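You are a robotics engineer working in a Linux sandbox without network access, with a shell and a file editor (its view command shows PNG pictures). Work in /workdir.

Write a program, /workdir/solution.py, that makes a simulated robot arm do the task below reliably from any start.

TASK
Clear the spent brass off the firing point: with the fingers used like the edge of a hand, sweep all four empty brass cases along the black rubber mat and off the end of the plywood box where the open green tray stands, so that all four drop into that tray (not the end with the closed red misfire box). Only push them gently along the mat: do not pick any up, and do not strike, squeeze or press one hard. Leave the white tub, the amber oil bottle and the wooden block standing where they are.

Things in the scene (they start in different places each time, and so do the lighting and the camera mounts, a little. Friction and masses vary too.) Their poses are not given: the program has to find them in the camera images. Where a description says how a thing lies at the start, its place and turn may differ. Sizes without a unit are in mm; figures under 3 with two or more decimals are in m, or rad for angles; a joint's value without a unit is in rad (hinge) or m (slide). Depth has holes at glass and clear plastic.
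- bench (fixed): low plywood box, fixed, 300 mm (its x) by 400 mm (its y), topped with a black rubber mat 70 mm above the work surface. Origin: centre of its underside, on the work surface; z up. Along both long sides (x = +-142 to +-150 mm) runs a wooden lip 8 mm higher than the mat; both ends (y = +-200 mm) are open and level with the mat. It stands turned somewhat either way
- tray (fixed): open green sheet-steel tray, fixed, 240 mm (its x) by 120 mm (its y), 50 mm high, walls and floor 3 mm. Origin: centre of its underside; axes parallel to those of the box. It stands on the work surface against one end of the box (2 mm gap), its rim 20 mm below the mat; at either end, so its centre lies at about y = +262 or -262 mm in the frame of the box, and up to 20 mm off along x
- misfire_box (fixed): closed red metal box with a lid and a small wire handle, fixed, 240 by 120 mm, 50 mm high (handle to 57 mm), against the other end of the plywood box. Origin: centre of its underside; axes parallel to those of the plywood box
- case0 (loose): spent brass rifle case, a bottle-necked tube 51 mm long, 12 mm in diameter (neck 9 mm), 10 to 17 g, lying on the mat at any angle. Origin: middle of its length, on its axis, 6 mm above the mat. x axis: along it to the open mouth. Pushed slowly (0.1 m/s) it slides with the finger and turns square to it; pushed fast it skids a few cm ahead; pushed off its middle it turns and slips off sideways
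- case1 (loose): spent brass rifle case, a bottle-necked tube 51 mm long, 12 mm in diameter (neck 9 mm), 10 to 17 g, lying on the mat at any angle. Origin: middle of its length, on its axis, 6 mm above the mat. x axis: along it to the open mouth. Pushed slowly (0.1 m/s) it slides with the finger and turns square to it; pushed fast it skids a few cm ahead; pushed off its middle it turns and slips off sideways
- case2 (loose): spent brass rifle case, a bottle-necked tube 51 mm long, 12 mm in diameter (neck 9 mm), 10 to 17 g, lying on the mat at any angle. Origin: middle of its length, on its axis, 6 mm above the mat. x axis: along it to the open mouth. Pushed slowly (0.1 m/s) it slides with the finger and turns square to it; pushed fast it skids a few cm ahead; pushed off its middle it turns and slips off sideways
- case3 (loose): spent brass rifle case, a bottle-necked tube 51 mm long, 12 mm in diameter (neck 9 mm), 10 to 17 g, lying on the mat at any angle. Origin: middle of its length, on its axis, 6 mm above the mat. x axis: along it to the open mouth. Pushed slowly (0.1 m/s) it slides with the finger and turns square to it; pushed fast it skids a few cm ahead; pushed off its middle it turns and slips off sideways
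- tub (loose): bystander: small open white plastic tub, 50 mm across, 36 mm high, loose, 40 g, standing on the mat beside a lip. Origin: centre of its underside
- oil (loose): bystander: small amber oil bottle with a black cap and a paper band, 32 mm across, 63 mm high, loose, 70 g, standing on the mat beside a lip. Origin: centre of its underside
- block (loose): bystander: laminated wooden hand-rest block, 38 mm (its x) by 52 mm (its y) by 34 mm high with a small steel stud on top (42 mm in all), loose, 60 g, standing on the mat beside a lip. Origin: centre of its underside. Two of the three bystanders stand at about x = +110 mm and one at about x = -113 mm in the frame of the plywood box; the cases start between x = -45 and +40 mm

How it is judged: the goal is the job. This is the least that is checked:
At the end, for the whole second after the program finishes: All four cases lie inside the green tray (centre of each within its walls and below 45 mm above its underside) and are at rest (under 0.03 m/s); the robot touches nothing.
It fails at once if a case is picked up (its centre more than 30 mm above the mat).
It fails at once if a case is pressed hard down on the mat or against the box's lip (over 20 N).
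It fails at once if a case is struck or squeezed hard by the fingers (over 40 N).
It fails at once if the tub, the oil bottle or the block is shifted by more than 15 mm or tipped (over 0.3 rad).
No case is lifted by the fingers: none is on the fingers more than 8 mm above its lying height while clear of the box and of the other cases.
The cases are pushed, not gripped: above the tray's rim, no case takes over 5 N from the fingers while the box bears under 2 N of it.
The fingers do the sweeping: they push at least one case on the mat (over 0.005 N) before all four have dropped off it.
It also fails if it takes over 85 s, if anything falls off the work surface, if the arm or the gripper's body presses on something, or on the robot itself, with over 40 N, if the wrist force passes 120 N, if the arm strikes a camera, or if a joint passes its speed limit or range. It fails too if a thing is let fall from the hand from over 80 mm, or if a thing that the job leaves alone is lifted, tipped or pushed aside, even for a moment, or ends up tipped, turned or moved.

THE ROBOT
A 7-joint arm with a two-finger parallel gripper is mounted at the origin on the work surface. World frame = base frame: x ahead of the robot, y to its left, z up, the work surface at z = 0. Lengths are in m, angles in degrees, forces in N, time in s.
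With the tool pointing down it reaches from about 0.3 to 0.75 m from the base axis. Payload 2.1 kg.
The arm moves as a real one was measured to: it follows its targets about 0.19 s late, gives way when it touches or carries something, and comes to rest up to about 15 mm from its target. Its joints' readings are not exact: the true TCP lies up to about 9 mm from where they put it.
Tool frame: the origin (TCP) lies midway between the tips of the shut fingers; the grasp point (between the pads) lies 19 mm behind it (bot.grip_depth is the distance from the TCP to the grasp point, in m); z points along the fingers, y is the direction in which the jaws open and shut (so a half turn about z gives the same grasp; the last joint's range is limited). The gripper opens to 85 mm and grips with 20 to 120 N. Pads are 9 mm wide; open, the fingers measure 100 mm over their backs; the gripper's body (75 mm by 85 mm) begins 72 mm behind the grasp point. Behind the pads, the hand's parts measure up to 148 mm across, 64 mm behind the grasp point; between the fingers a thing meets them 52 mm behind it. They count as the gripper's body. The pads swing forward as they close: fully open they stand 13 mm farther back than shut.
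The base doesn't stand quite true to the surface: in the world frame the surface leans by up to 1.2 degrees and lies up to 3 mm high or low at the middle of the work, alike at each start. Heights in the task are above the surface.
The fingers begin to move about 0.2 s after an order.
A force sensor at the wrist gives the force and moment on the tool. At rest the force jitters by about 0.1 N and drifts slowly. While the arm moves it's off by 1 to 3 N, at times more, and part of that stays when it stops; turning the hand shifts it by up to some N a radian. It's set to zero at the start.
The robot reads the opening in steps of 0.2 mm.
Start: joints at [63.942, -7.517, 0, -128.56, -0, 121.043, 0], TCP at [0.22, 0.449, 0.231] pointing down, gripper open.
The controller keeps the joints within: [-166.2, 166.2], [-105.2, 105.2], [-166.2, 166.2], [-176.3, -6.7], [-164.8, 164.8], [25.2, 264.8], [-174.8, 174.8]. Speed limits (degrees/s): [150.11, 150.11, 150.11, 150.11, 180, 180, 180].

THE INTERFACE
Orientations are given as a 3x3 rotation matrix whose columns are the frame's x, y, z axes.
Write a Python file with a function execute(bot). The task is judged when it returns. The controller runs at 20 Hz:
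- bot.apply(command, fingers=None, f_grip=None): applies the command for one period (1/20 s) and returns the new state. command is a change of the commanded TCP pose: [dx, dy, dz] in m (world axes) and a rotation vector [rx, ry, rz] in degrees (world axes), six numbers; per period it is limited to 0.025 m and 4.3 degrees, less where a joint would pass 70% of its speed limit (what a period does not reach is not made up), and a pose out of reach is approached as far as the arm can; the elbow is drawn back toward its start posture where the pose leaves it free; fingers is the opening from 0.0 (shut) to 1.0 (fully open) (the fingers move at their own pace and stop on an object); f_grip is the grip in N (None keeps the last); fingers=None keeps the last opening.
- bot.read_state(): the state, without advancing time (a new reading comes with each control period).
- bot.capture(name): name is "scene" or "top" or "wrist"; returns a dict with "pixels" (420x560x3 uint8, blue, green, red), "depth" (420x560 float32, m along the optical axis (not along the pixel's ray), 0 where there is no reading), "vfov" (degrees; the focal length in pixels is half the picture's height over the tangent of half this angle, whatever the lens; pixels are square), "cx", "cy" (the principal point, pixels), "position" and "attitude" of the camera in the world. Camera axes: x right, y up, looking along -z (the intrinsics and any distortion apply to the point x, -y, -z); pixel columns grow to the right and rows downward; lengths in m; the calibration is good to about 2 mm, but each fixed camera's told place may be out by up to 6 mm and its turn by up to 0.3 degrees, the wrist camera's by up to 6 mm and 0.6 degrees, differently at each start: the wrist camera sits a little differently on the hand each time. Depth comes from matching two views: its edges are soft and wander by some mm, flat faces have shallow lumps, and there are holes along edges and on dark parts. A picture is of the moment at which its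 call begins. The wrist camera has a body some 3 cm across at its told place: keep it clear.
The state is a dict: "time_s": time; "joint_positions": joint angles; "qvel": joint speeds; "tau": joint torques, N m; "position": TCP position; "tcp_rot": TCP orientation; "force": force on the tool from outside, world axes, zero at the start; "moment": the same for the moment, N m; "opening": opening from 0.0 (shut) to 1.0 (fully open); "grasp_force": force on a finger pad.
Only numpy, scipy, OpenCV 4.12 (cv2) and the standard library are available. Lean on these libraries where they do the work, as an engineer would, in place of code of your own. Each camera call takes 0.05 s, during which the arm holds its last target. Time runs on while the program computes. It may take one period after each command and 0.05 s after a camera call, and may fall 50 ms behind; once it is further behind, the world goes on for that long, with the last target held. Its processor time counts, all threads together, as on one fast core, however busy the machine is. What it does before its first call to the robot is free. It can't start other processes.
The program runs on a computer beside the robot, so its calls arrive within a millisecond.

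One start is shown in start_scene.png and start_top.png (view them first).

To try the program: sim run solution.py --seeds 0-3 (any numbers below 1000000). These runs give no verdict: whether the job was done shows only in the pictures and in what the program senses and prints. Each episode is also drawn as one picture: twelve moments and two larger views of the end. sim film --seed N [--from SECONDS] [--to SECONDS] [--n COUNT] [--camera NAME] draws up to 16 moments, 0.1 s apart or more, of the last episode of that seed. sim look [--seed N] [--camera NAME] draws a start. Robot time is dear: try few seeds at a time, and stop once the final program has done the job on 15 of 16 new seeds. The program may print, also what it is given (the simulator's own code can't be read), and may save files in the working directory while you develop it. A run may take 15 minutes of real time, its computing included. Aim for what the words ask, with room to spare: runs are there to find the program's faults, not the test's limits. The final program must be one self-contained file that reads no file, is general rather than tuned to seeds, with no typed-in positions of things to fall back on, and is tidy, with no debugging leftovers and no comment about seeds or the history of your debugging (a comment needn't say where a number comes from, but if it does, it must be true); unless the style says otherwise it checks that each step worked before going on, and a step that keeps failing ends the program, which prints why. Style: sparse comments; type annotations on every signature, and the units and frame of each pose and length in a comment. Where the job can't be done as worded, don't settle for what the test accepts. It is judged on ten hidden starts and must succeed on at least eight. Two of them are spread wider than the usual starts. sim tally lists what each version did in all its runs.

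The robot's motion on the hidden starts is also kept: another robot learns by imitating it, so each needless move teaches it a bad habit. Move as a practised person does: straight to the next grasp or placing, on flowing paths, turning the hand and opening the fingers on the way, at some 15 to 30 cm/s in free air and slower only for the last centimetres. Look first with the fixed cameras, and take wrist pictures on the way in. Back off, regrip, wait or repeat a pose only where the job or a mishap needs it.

View /workdir/start_scene.png

View /workdir/start_top.png

```bash
cd /workdir; ls -la; sim --help; sim run --help; sim look --help; sim film --help; python3 --version; nproc
```

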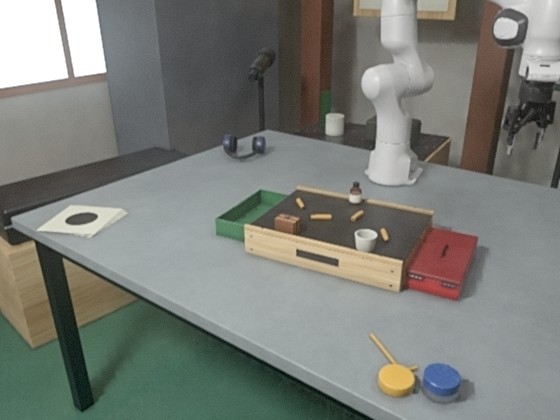

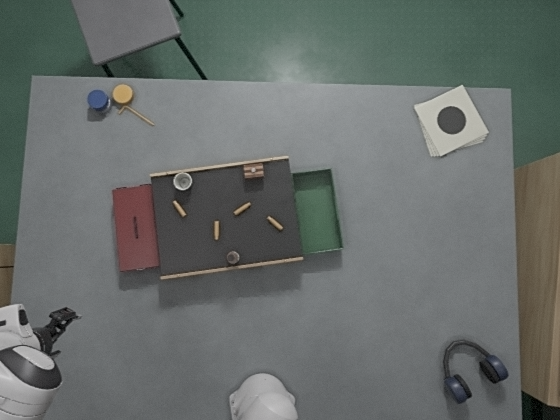

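```text
total 600
drwxr-xr-x  3 agent agent   4096 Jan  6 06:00 .
drwxr-xr-x 23 root  root    4096 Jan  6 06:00 ..
drwxr-xr-x  2 agent agent   4096 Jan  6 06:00 pics
-rw-r--r--  1 agent agent 303953 Jan  1  1970 start_scene.png
-rw-r--r--  1 agent agent 294912 Jan  1  1970 start_top.png
usage: sim [-h] {run,look,film,tally} ...

positional arguments:
  {run,look,film,tally}

options:
  -h, --help            show this help message and exit
usage: sim run [-h] [--seeds SEEDS] [--film] program

positional arguments:
  program

options:
  -h, --help     show this help message and exit
  --seeds SEEDS
  --film
usage: sim look [-h] [--seed SEED] [--camera CAMERA]

options:
  -h, --help       show this help message and exit
  --seed SEED
  --camera CAMERA
usage: sim film [-h] [--seed SEED] [--from START] [--to STOP] [--n N]
                [--camera CAMERA]

options:
  -h, --help       show this help message and exit
  --seed SEED
  --from START
  --to STOP
  --n N
  --camera CAMERA
Python 3.13.15
4
```

```bash
cd /workdir; mkdir -p data; cat > grab.py <<'E'
import numpy as np, pickle, glob
def execute(bot):
    d={n:bot.capture(n) for n in ("top","scene","wrist")}
    d['top2']=bot.capture('top')
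    d['state']=bot.read_state(); d['gd']=bot.grip_depth
    key="%.5f"%d['top']['position'][0]
    pickle.dump(d,open(f"data/g_{key}.pkl","wb"))
    print(key)
    for n in ("top","scene","wrist"):
        print(n,{k:(np.round(v,3).tolist()) for k,v in d[n].items() if k not in("pixels","depth")})
    print(d['state'], [a for a in dir(bot) if a[0]!='_'])
E
time sim run grab.py --seeds 0-7; ls data pics
```

```text
seed 0: ran (1.55 s, 0.05 s of it while the program computed)
  peaks (forces smoothed over 0.04 s; joint_speed as a share of its limit): {'wrist_N': 0.05, 'joint_speed': 0.0}
  printed:
    0.42407
    top {'vfov': 54.003, 'cx': 282.273, 'cy': 210.489, 'position': [0.424, -0.021, 1.208], 'attitude': [[-0.007, 0.993, -0.121], [-1.0, -0.005, 0.016], [0.015, 0.121, 0.993]]}
    scene {'vfov': 45.569, 'cx': 287.488, 'cy': 212.13, 'position': [1.537, 0.714, 0.61], 'attitude': [[-0.6, -0.318, 0.734], [0.8, -0.247, 0.547], [0.008, 0.915, 0.403]]}
    wrist {'vfov': 65.515, 'cx': 277.901, 'cy': 205.717, 'position': [0.195, 0.379, 0.402], 'attitude': [[-0.898, -0.424, -0.114], [0.439, -0.867, -0.235], [0.001, -0.261, 0.965]]}
    {'time_s': 0.25, 'joint_positions': array([ 6.39423873e+01, -7.37742044e+00, -5.80269581e-05, -1.28561115e+02,
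           -2.17544674e-04,  1.21039608e+02, -1.93630558e-04]), 'qvel': array([ 0.09506676, -0.10561153,  0.10841944, -0.06193337, -0.08848001,
            0.03612661, -0.01420149]), 'tau': array([ -0.22387151, -26.14615809,  -0.41516209,  23.49635176,
             0.67149574,   2.49938373,   0.07037072]), 'position': array([0.21951727, 0.44892789, 0.23008196]), 'tcp_rot': array([[ 4.39269409e-01,  8.98354703e-01, -1.10187156e-03],
           [ 8.98351859e-01, -4.39270791e-01, -2.26052184e-03],
           [-2.51477042e-03,  3.10972516e-06, -9.99996838e-01]]), 'force': array([-0.11629812, -0.16646182,  0.02554284]), 'moment': array([ 0.00666756, -0.00893825,  0.02280355]), 'grasp_force': 0.0, 'opening': 1.0004683840749415} ['PlanningError', 'apply', 'capture', 'grip_depth', 'read_state']
seed 1: ran (1.5 s)
  peaks (forces smoothed over 0.04 s; joint_speed as a share of its limit): {'wrist_N': 0.05, 'joint_speed': 0.0}
  printed:
    0.40690
    top {'vfov': 54.003, 'cx': 282.273, 'cy': 210.489, 'position': [0.407, -0.01, 1.229], 'attitude': [[-0.02, 0.991, -0.13], [-1.0, -0.019, 0.012], [0.01, 0.13, 0.991]]}
    scene {'vfov': 45.569, 'cx': 287.488, 'cy': 212.13, 'position': [1.539, 0.693, 0.572], 'attitude': [[-0.584, -0.313, 0.75], [0.812, -0.232, 0.536], [0.006, 0.921, 0.389]]}
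    wrist {'vfov': 65.515, 'cx': 277.901, 'cy': 205.717, 'position': [0.195, 0.379, 0.402], 'attitude': [[-0.898, -0.424, -0.114], [0.439, -0.867, -0.235], [0.001, -0.261, 0.965]]}
    {'time_s': 0.2, 'joint_positions': array([ 6.39420726e+01, -7.37682947e+00, -1.02119446e-04, -1.28561065e+02,
           -1.94409238e-05,  1.21039646e+02,  1.15068897e-04]), 'qvel': array([-0.02951736,  0.022189  , -0.02624427, -0.13875281,  0.00425057,
            0.07244667,  0.01806453]), 'tau': array([ -0.24721617, -26.17416882,  -0.36908331,  23.5144164 ,
             0.64101214,   2.50004534,   0.05311492]), 'position': array([0.21951919, 0.4489264 , 0.23007727]), 'tcp_rot': array([[ 4.39281460e-01,  8.98348802e-01, -1.10849674e-03],
           [ 8.98345941e-01, -4.39282859e-01, -2.26706598e-03],
           [-2.52355962e-03,  6.65082920e-08, -9.99996816e-01]]), 'force': array([-0.09556146, -0.05586017, -0.21658913]), 'moment': array([ 0.00716402, -0.00913515,  0.00287003]), 'grasp_force': 0.0, 'opening': 1.0004683840749415} ['PlanningError', 'apply', 'capture', 'grip_depth', 'read_state']
seed 2: ran (1.5 s)
  peaks (forces smoothed over 0.04 s; joint_speed as a share of its limit): {'wrist_N': 0.05, 'joint_speed': 0.0}
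  printed:
    0.41841
    top {'vfov': 54.003, 'cx': 282.273, 'cy': 210.489, 'position': [0.418, 0.007, 1.234], 'attitude': [[0.015, 0.992, -0.125], [-0.999, 0.02, 0.038], [0.04, 0.125, 0.991]]}
    scene {'vfov': 45.569, 'cx': 287.488, 'cy': 212.13, 'position': [1.556, 0.72, 0.596], 'attitude': [[-0.598, -0.33, 0.73], [0.801, -0.219, 0.557], [-0.024, 0.918, 0.395]]}
    wrist {'vfov': 65.515, 'cx': 277.901, 'cy': 205.717, 'position': [0.195, 0.379, 0.402], 'attitude': [[-0.898, -0.424, -0.114], [0.439, -0.867, -0.235], [0.001, -0.261, 0.965]]}
    {'time_s': 0.2, 'joint_positions': array([ 6.39423057e+01, -7.37696024e+00,  7.80197442e-05, -1.28560568e+02,
            9.84548667e-05,  1.21039570e+02,  1.38544015e-05]), 'qvel': array([ 0.08529129, -0.06655545,  0.03991909, -0.07083574, -0.06357969,
            0.03085267, -0.05924451]), 'tau': array([ -0.28420378, -26.12747072,  -0.38016003,  23.50575538,
             0.69320101,   2.48949299,   0.08028722]), 'position': array([0.21951717, 0.44893133, 0.23008227]), 'tcp_rot': array([[ 4.39274383e-01,  8.98352266e-01, -1.10546770e-03],
           [ 8.98349429e-01, -4.39275774e-01, -2.25781808e-03],
           [-2.51392116e-03, -1.29463370e-06, -9.99996840e-01]]), 'force': array([-0.13699055, -0.12363063, -0.29459375]), 'moment': array([-0.00706252, -0.01047765, -0.01034213]), 'grasp_force': 0.0, 'opening': 1.0004683840749415} ['PlanningError', 'apply', 'capture', 'grip_depth', 'read_state']
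seed 3: ran (1.59 s, 0.09 s of it while the program computed)
  peaks (forces smoothed over 0.04 s; joint_speed as a share of its limit): {'wrist_N': 0.05, 'joint_speed': 0.0}
  printed:
    0.43145
    top {'vfov': 54.003, 'cx': 282.273, 'cy': 210.489, 'position': [0.431, -0.01, 1.235], 'attitude': [[0.023, 0.995, -0.095], [-1.0, 0.024, 0.003], [0.005, 0.095, 0.995]]}
    scene {'vfov': 45.569, 'cx': 287.488, 'cy': 212.13, 'position': [1.555, 0.705, 0.597], 'attitude': [[-0.596, -0.324, 0.735], [0.803, -0.23, 0.55], [-0.009, 0.917, 0.398]]}
    wrist {'vfov': 65.515, 'cx': 277.901, 'cy': 205.717, 'position': [0.195, 0.379, 0.402], 'attitude': [[-0.898, -0.424, -0.114], [0.439, -0.867, -0.235], [0.001, -0.261, 0.965]]}
    {'time_s': 0.2917, 'joint_positions': array([ 6.39420440e+01, -7.37699808e+00, -1.04542768e-04, -1.28561186e+02,
           -9.72971673e-05,  1.21039925e+02, -1.51772909e-05]), 'qvel': array([-0.11423369,  0.00671924, -0.04843589, -0.07240148, -0.0480386 ,
           -0.07735086, -0.02786942]), 'tau': array([-2.47891665e-01, -2.61745870e+01, -3.98394466e-01,  2.34582983e+01,
            6.55033273e-01,  2.46308625e+00, -9.94479841e-03]), 'position': array([0.21952007, 0.44892692, 0.23007819]), 'tcp_rot': array([[ 4.39279281e-01,  8.98349872e-01, -1.10495517e-03],
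           [ 8.98347023e-01, -4.39280671e-01, -2.26245824e-03],
           [-2.51786452e-03,  1.21784161e-06, -9.99996830e-01]]), 'force': array([ 0.03872769, -0.15689285, -0.02325637]), 'moment': array([ 0.00386532, -0.00237073,  0.01240246]), 'grasp_force': 0.0, 'opening': 1.0004683840749415} ['PlanningError', 'apply', 'capture', 'grip_depth', 'read_state']
seed 4: ran (1.57 s, 0.07 s of it while the program computed)
  peaks (forces smoothed over 0.04 s; joint_speed as a share of its limit): {'wrist_N': 0.05, 'joint_speed': 0.0}
  printed:
    0.40801
    top {'vfov': 54.003, 'cx': 282.273, 'cy': 210.489, 'position': [0.408, -0.023, 1.232], 'attitude': [[0.012, 0.991, -0.132], [-1.0, 0.012, -0.003], [-0.001, 0.132, 0.991]]}
    scene {'vfov': 45.569, 'cx': 287.488, 'cy': 212.13, 'position': [1.553, 0.73, 0.597], 'attitude': [[-0.586, -0.315, 0.746], [0.81, -0.218, 0.544], [-0.009, 0.924, 0.383]]}
    wrist {'vfov': 65.515, 'cx': 277.901, 'cy': 205.717, 'position': [0.195, 0.379, 0.402], 'attitude': [[-0.898, -0.424, -0.114], [0.439, -0.867, -0.235], [0.001, -0.261, 0.965]]}
    {'time_s': 0.2667, 'joint_positions': array([ 6.39420824e+01, -7.37718317e+00,  2.35650828e-04, -1.28560698e+02,
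           -9.63928645e-05,  1.21039893e+02, -9.12780934e-05]), 'qvel': array([ 0.13753496,  0.01142656, -0.029205  , -0.09444082, -0.02085269,
           -0.19849836,  0.08892051]), 'tau': array([ -0.25873395, -26.12209743,  -0.41750434,  23.51950251,
             0.65712316,   2.54585635,   0.03542123]), 'position': array([0.21951886, 0.44893175, 0.23008366]), 'tcp_rot': array([[ 4.39272218e-01,  8.98353332e-01, -1.09935143e-03],
           [ 8.98350508e-01, -4.39273594e-01, -2.25274048e-03],
           [-2.50667297e-03,  1.96339585e-06, -9.99996858e-01]]), 'force': array([ 0.01441485,  0.04073245, -0.17380296]), 'moment': array([-0.00089851, -0.00710691, -0.00926422]), 'grasp_force': 0.0, 'opening': 1.0004683840749415} ['PlanningError', 'apply', 'capture', 'grip_depth', 'read_state']
seed 5: ran (1.6 s, 0.1 s of it while the program computed)
  peaks (forces smoothed over 0.04 s; joint_speed as a share of its limit): {'wrist_N': 0.05, 'joint_speed': 0.0}
  printed:
    0.41671
    top {'vfov': 54.003, 'cx': 282.273, 'cy': 210.489, 'position': [0.417, 0.002, 1.22], 'attitude': [[-0.016, 0.993, -0.117], [-0.999, -0.012, 0.032], [0.03, 0.117, 0.993]]}
    scene {'vfov': 45.569, 'cx': 287.488, 'cy': 212.13, 'position': [1.543, 0.702, 0.596], 'attitude': [[-0.611, -0.296, 0.734], [0.792, -0.252, 0.556], [0.021, 0.921, 0.388]]}
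    wrist {'vfov': 65.515, 'cx': 277.901, 'cy': 205.717, 'position': [0.195, 0.379, 0.402], 'attitude': [[-0.898, -0.424, -0.114], [0.439, -0.867, -0.235], [0.001, -0.261, 0.965]]}
    {'time_s': 0.3, 'joint_positions': array([ 6.39425944e+01, -7.37712823e+00, -2.29165426e-04, -1.28560878e+02,
           -3.68530854e-04,  1.21039960e+02,  3.41086977e-04]), 'qvel': array([-0.06310416,  0.00614499,  0.00721758,  0.03879159, -0.05938268,
            0.06206957, -0.06207962]), 'tau': array([ -0.18023992, -26.12440963,  -0.48964761,  23.52221466,
             0.64207073,   2.48328405,   0.0423538 ]), 'position': array([0.21951878, 0.44893057, 0.23008184]), 'tcp_rot': array([[ 4.39275992e-01,  8.98351489e-01, -1.09791880e-03],
           [ 8.98348655e-01, -4.39277364e-01, -2.25670875e-03],
           [-2.50960854e-03,  5.00409408e-06, -9.99996851e-01]]), 'force': array([ 0.05901472,  0.00899982, -0.05458308]), 'moment': array([-0.00252678, -0.00920926,  0.00162941]), 'grasp_force': 0.0, 'opening': 1.0004683840749415} ['PlanningError', 'apply', 'capture', 'grip_depth', 'read_state']
seed 6: ran (1.5 s)
  peaks (forces smoothed over 0.04 s; joint_speed as a share of its limit): {'wrist_N': 0.05, 'joint_speed': 0.0}
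  printed:
    0.44391
    top {'vfov': 54.003, 'cx': 282.273, 'cy': 210.489, 'position': [0.444, -0.024, 1.222], 'attitude': [[0.013, 0.994, -0.105], [-1.0, 0.014, 0.015], [0.016, 0.105, 0.994]]}
    scene {'vfov': 45.569, 'cx': 287.488, 'cy': 212.13, 'position': [1.538, 0.709, 0.603], 'attitude': [[-0.593, -0.322, 0.738], [0.805, -0.238, 0.544], [0.0, 0.916, 0.4]]}
    wrist {'vfov': 65.515, 'cx': 277.901, 'cy': 205.717, 'position': [0.195, 0.379, 0.402], 'attitude': [[-0.898, -0.424, -0.114], [0.439, -0.867, -0.235], [0.001, -0.261, 0.965]]}
    {'time_s': 0.2, 'joint_positions': array([ 6.39421951e+01, -7.37673989e+00, -1.54041247e-04, -1.28561199e+02,
            8.05359827e-05,  1.21039518e+02, -1.89677373e-04]), 'qvel': array([-0.03839856,  0.12579074,  0.07061399,  0.00073613,  0.13695298,
            0.04493501, -0.03114919]), 'tau': array([ -0.23131879, -26.14192042,  -0.41189037,  23.48062927,
             0.71140608,   2.46604756,   0.05743354]), 'position': array([0.21951749, 0.4489252 , 0.23007522]), 'tcp_rot': array([[ 4.39276370e-01,  8.98351286e-01, -1.11263611e-03],
           [ 8.98348413e-01, -4.39277779e-01, -2.27187001e-03],
           [-2.52969366e-03, -1.55607550e-06, -9.99996800e-01]]), 'force': array([ 0.05925038, -0.07855147, -0.26380009]), 'moment': array([-0.00183645,  0.0194821 ,  0.00626932]), 'grasp_force': 0.0, 'opening': 1.0004683840749415} ['PlanningError', 'apply', 'capture', 'grip_depth', 'read_state']
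seed 7: ran (1.5 s)
  peaks (forces smoothed over 0.04 s; joint_speed as a share of its limit): {'wrist_N': 0.05, 'joint_speed': 0.0}
  printed:
    0.40344
    top {'vfov': 54.003, 'cx': 282.273, 'cy': 210.489, 'position': [0.403, -0.019, 1.213], 'attitude': [[0.03, 0.991, -0.133], [-1.0, 0.029, -0.004], [0.0, 0.133, 0.991]]}
    scene {'vfov': 45.569, 'cx': 287.488, 'cy': 212.13, 'position': [1.53, 0.697, 0.572], 'attitude': [[-0.594, -0.321, 0.738], [0.804, -0.209, 0.556], [-0.024, 0.924, 0.382]]}
    wrist {'vfov': 65.515, 'cx': 277.901, 'cy': 205.717, 'position': [0.195, 0.379, 0.402], 'attitude': [[-0.898, -0.424, -0.114], [0.439, -0.867, -0.235], [0.001, -0.261, 0.965]]}
    {'time_s': 0.2, 'joint_positions': array([ 6.39422196e+01, -7.37706501e+00,  2.78986774e-04, -1.28561187e+02,
           -2.40845795e-04,  1.21039847e+02,  1.49393285e-04]), 'qvel': array([ 0.00542433,  0.14839919,  0.03776821, -0.10312538, -0.00641143,
            0.08628872,  0.0264814 ]), 'tau': array([ -0.2550998 , -26.18792384,  -0.45539896,  23.56249369,
             0.67595052,   2.47663676,   0.06777477]), 'position': array([0.21951614, 0.44892852, 0.23007865]), 'tcp_rot': array([[ 4.39271986e-01,  8.98353442e-01, -1.10232492e-03],
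           [ 8.98350589e-01, -4.39273369e-01, -2.26397817e-03],
           [-2.51807456e-03,  4.22794063e-06, -9.99996830e-01]]), 'force': array([-0.0495915 , -0.24676212,  0.01149664]), 'moment': array([-0.00666893, -0.01247381,  0.00968664]), 'grasp_force': 0.0, 'opening': 1.0004683840749415} ['PlanningError', 'apply', 'capture', 'grip_depth', 'read_state']
8 run
data:
g_0.40344.pkl
g_0.40690.pkl
g_0.40801.pkl
g_0.41671.pkl
g_0.41841.pkl
g_0.42407.pkl
g_0.43145.pkl
g_0.44391.pkl

pics:

real	0m42.856s
user	0m0.047s
sys	0m0.011s
```

```bash
cd /workdir; cat > v.py <<'E'
import pickle,glob,cv2,numpy as np
ims=[];dp=[]
for f in sorted(glob.glob('data/g_*.pkl')):
    d=pickle.load(open(f,'rb'))
    t=d['top']; ims.append(cv2.resize(t['pixels'][110:320,90:410],None,fx=1.5,fy=1.5,interpolation=cv2.INTER_CUBIC))
    h,w=t['depth'].shape; fo=h/2/np.tan(np.radians(t['vfov']/2)); u,v=np.meshgrid(np.arange(w),np.arange(h))
    P=np.stack([(u-t['cx'])/fo,-(v-t['cy'])/fo,-np.ones_like(u)],-1)*t['depth'][...,None]@np.array(t['attitude']).T+t['position']
    z=P[...,2]; c=cv2.applyColorMap(np.clip((z+.02)/.16*255,0,255).astype('u1'),cv2.COLORMAP_JET); c[t['depth']==0]=0
    dp.append(cv2.resize(c[110:320,90:410],None,fx=1.5,fy=1.5,interpolation=cv2.INTER_NEAREST))
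cv2.imwrite('pics/a.png',np.vstack([np.hstack(ims[i:i+3]+[ims[0]*0]*(3-len(ims[i:i+3]))) for i in (0,3,6)]))
cv2.imwrite('pics/b.png',np.vstack([np.hstack(dp[i:i+3]+[ims[0]*0]*(3-len(ims[i:i+3]))) for i in (0,3,6)]))
cv2.imwrite('pics/c.png',np.hstack([d['wrist']['pixels'],d['scene']['pixels']]))
print(d['gd'], d['top'].keys())
E
python3 v.py
```

View /workdir/pics/a.png

View /workdir/pics/b.png

View /workdir/pics/c.png

```text
0.0187 dict_keys(['pixels', 'depth', 'vfov', 'cx', 'cy', 'position', 'attitude'])
```

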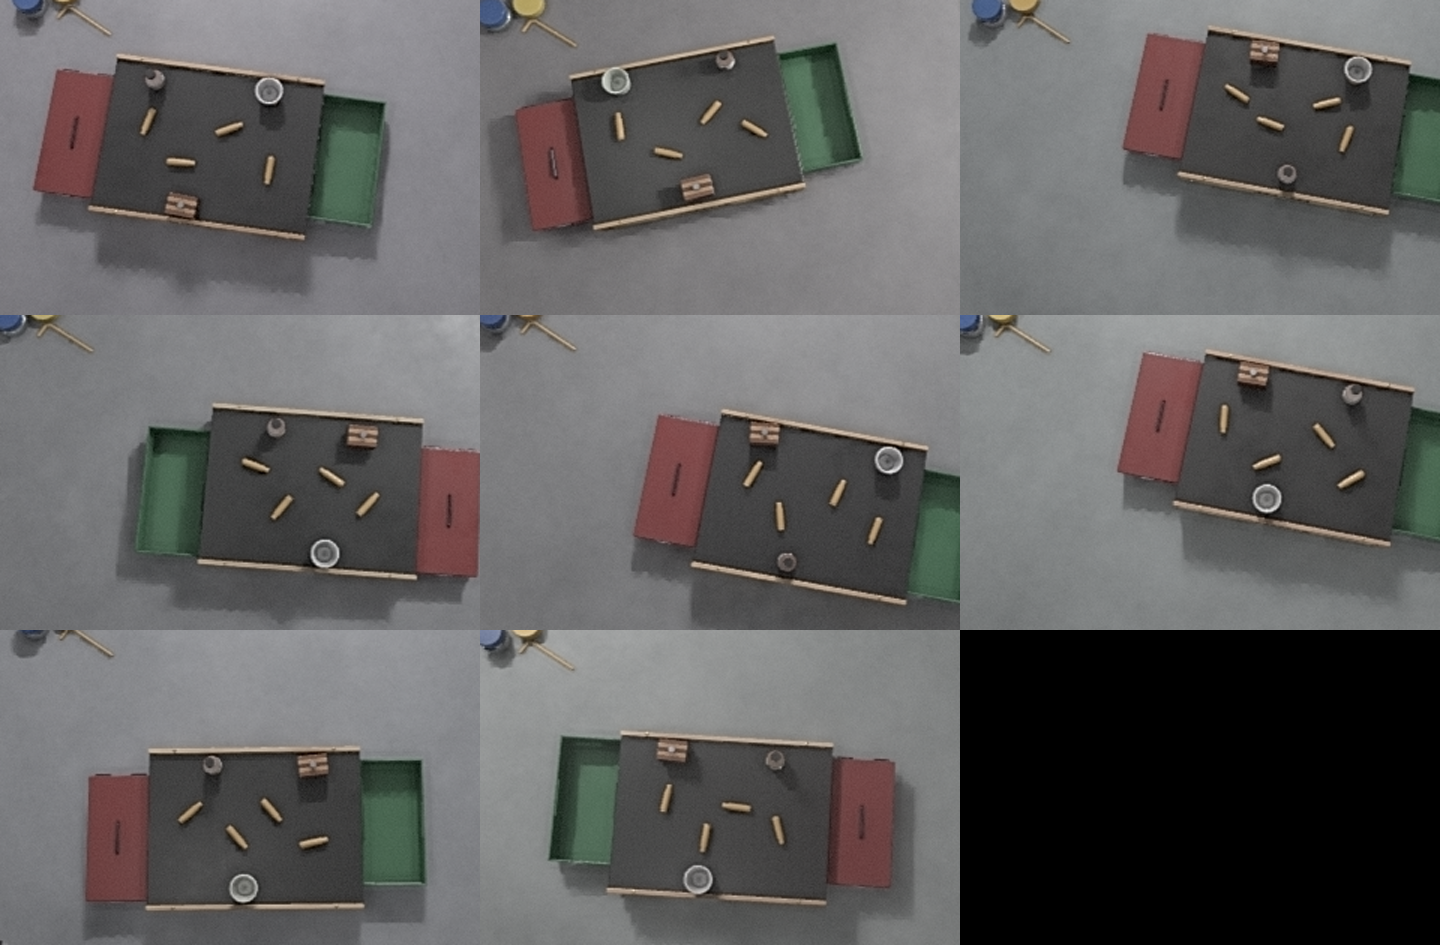

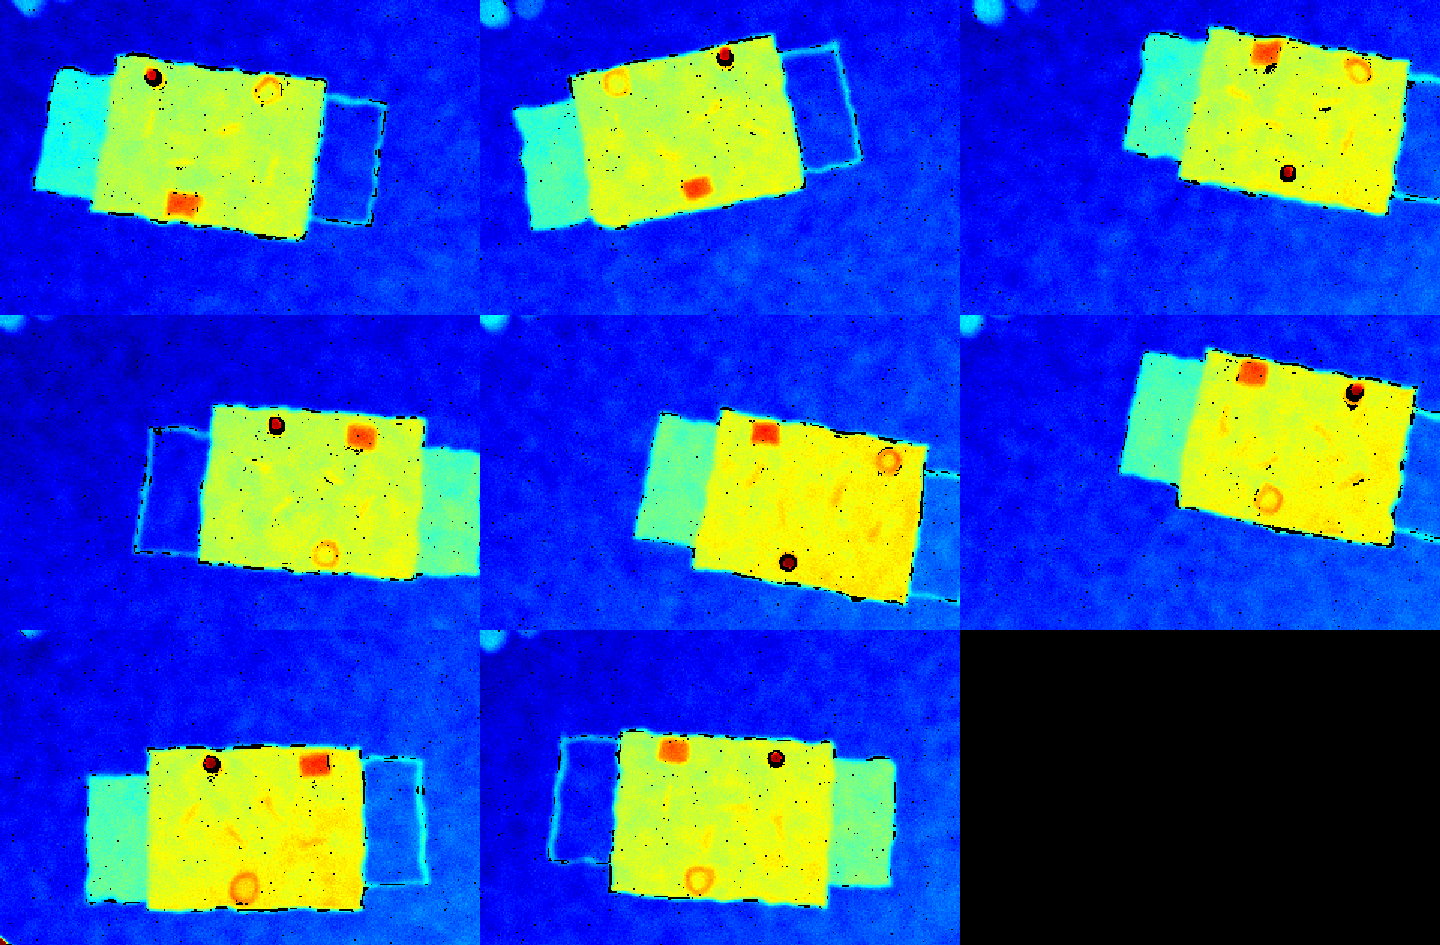

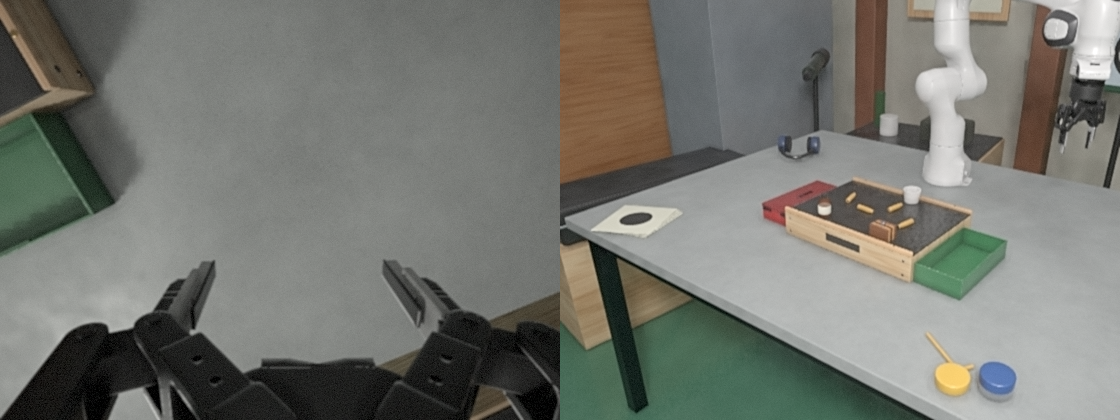

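```bash
cd /workdir; cat > per.py <<'E'
from __future__ import annotations
from dataclasses import dataclass
import cv2, numpy as np
from scipy.spatial.transform import Rotation
Array=np.ndarray
MAT_HEIGHT=0.070; HALF_X=0.150; HALF_Y=0.200; CASE_R=0.006; CASE_L=0.051
class Failure(Exception): pass
def focal(shot): return shot["depth"].shape[0]/2/np.tan(np.radians(shot["vfov"])/2)
def cloud(shot,step=1):
    d=shot["depth"][::step,::step]
    v,u=np.mgrid[0:shot["depth"].shape[0]:step,0:shot["depth"].shape[1]:step].astype(np.float32)
    f=focal(shot)
    rays=np.stack([(u-shot["cx"])/f,(shot["cy"]-v)/f,-np.ones_like(u)],-1)
    return (rays*d[...,None])@np.asarray(shot["attitude"]).T+shot["position"], d>0
def fit_plane(p,tols):
    A=np.c_[p[:,:2],np.ones(len(p))]; c=np.array([0,0,np.median(p[:,2])])
    for t in tols:
        k=abs(A@c-p[:,2])<t
        c=np.linalg.lstsq(A[k],p[k,2],rcond=None)[0]
    return c
def find_box(shot):
    P,ok=cloud(shot)
    near=ok&(abs(P[...,2])<0.03)&(np.hypot(P[...,0],P[...,1])<0.95)
    c=fit_plane(P[near][::20],(0.03,0.01,0.005))
    h=P[...,2]-P[...,:2]@c[:2]-c[2]
    m=(ok&(abs(h-MAT_HEIGHT-0.004)<0.013)).astype(np.uint8)
    m=cv2.morphologyEx(m,cv2.MORPH_OPEN,np.ones((3,3),np.uint8))
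    n,lab,st,_=cv2.connectedComponentsWithStats(m)
    top=lab==1+np.argmax(st[1:,4])
    (cx,cy),(w,l),a=cv2.minAreaRect(P[top][:,:2].astype(np.float32))
    a=np.radians(a if w<l else a+90)
    z=np.array([-c[0],-c[1],1]); z/=np.linalg.norm(z)
    x=np.array([np.cos(a),np.sin(a),0]); x[2]=x[:2]@c[:2]; x/=np.linalg.norm(x)
    R=np.c_[x,np.cross(z,x),z]
    o=np.array([cx,cy,c@[cx,cy,1]+np.median(h[top])])
    print(np.round(c,4),np.round([cx,cy,w,l,np.degrees(a),np.median(h[top])],3), np.round(fit_plane(P[top],(.01,.005,.004)),4))
    return o,R
def rectify(shot,o,R,z,px=0.001,hx=0.17,hy=0.34):
    f=focal(shot); K=np.array([[f,0,shot['cx']],[0,f,shot['cy']],[0,0,1]])
    C=np.diag([1,-1,-1])@np.asarray(shot['attitude']).T
    H=K@C@np.c_[R[:,0]*px,R[:,1]*px,o+R@[-hx,-hy,z]-shot['position']]
    return cv2.warpPerspective(shot['pixels'],H,(int(2*hx/px),int(2*hy/px)),flags=cv2.INTER_LINEAR|cv2.WARP_INVERSE_MAP)
if __name__=="__main__":
    import pickle,glob
    ims=[]
    for f in sorted(glob.glob('data/g_*.pkl')):
        d=pickle.load(open(f,'rb')); o,R=find_box(d['top'])
        im=rectify(d['top'],o,R,0.006); 
        hsv=cv2.cvtColor(im,cv2.COLOR_BGR2HSV)
        k=(hsv[...,1]>70)&(hsv[...,2]>110)&(hsv[...,0]>8)&(hsv[...,0]<35); k[:,:110]=0;k[:,230:]=0
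        print('  brass',np.percentile(hsv[k],[5,50,95],axis=0).tolist(),'mat',np.median(hsv[200:480,100:240],axis=(0,1)))
        cv2.rectangle(im,(20,140),(320,540),(255,255,0),1); ims.append(im)
    cv2.imwrite('pics/a.png',np.vstack([np.hstack(ims[:4]),np.hstack(ims[4:])]))
E
python3 per.py
```

View /workdir/pics/a.png

```text
[-0.0119 -0.0137  0.0081] [5.6600e-01 1.3900e-01 4.0700e-01 3.0200e-01 1.7384e+02 7.0000e-02] [-0.0114 -0.0109  0.0776]
  brass [[16.0, 71.0, 114.0], [17.0, 77.0, 150.0], [17.0, 87.0, 177.0]] mat [150.   4.  68.]
[-0.0166 -0.0078  0.0133] [ 0.601  0.135  0.303  0.405 10.538  0.07 ] [-0.021  -0.0067  0.0855]
  brass [[17.0, 71.0, 115.0], [17.0, 76.0, 160.0], [18.0, 88.0, 191.0]] mat [30.  3. 80.]
[-0.0175 -0.0135  0.0139] [ 6.28000e-01 -1.07000e-01  4.01000e-01  3.01000e-01  1.70535e+02
  7.00000e-02] [-0.019  -0.0137  0.0848]
  brass [[17.0, 71.0, 114.0], [17.0, 78.0, 147.0], [18.0, 90.0, 179.0]] mat [15.  4. 68.]
[-0.0158 -0.0126  0.0084] [ 5.06000e-01 -8.00000e-02  4.05000e-01  3.01000e-01  1.75377e+02
  7.10000e-02] [-0.015  -0.0126  0.0784]
  brass [[17.0, 72.0, 115.0], [18.0, 77.0, 156.0], [18.0, 86.0, 183.0]] mat [ 0.  3. 66.]
[-0.0122 -0.0127  0.0142] [ 4.94000e-01 -1.18000e-01  4.07000e-01  3.01000e-01  1.70168e+02
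  7.00000e-02] [-0.0089 -0.0149  0.0821]
  brass [[17.0, 72.0, 117.0], [17.0, 78.0, 167.0], [17.0, 87.0, 190.0]] mat [16.  4. 66.]
[-0.0165 -0.0117  0.0158] [ 5.9900e-01 -1.2400e-01  4.0500e-01  3.0500e-01  1.6901e+02  7.0000e-02] [-0.0168 -0.0098  0.0865]
  brass [[17.0, 71.0, 115.0], [17.0, 77.0, 157.0], [18.0, 89.0, 185.0]] mat [ 0.  4. 68.]
[-0.0154 -0.0167  0.0156] [0.456 0.049 0.301 0.401 1.408 0.07 ] [-0.0206 -0.0167  0.0879]
  brass [[17.0, 71.0, 114.0], [17.0, 76.0, 152.0], [18.0, 88.0, 177.0]] mat [ 0.  4. 66.]
[-0.0147 -0.0173  0.0128] [4.97000e-01 4.30000e-02 4.06000e-01 3.01000e-01 1.77324e+02 7.00000e-02] [-0.0181 -0.0179  0.084 ]
  brass [[17.0, 71.0, 114.0], [17.0, 76.0, 148.0], [18.0, 85.64999999999986, 178.0]] mat [15.  4. 70.]
```

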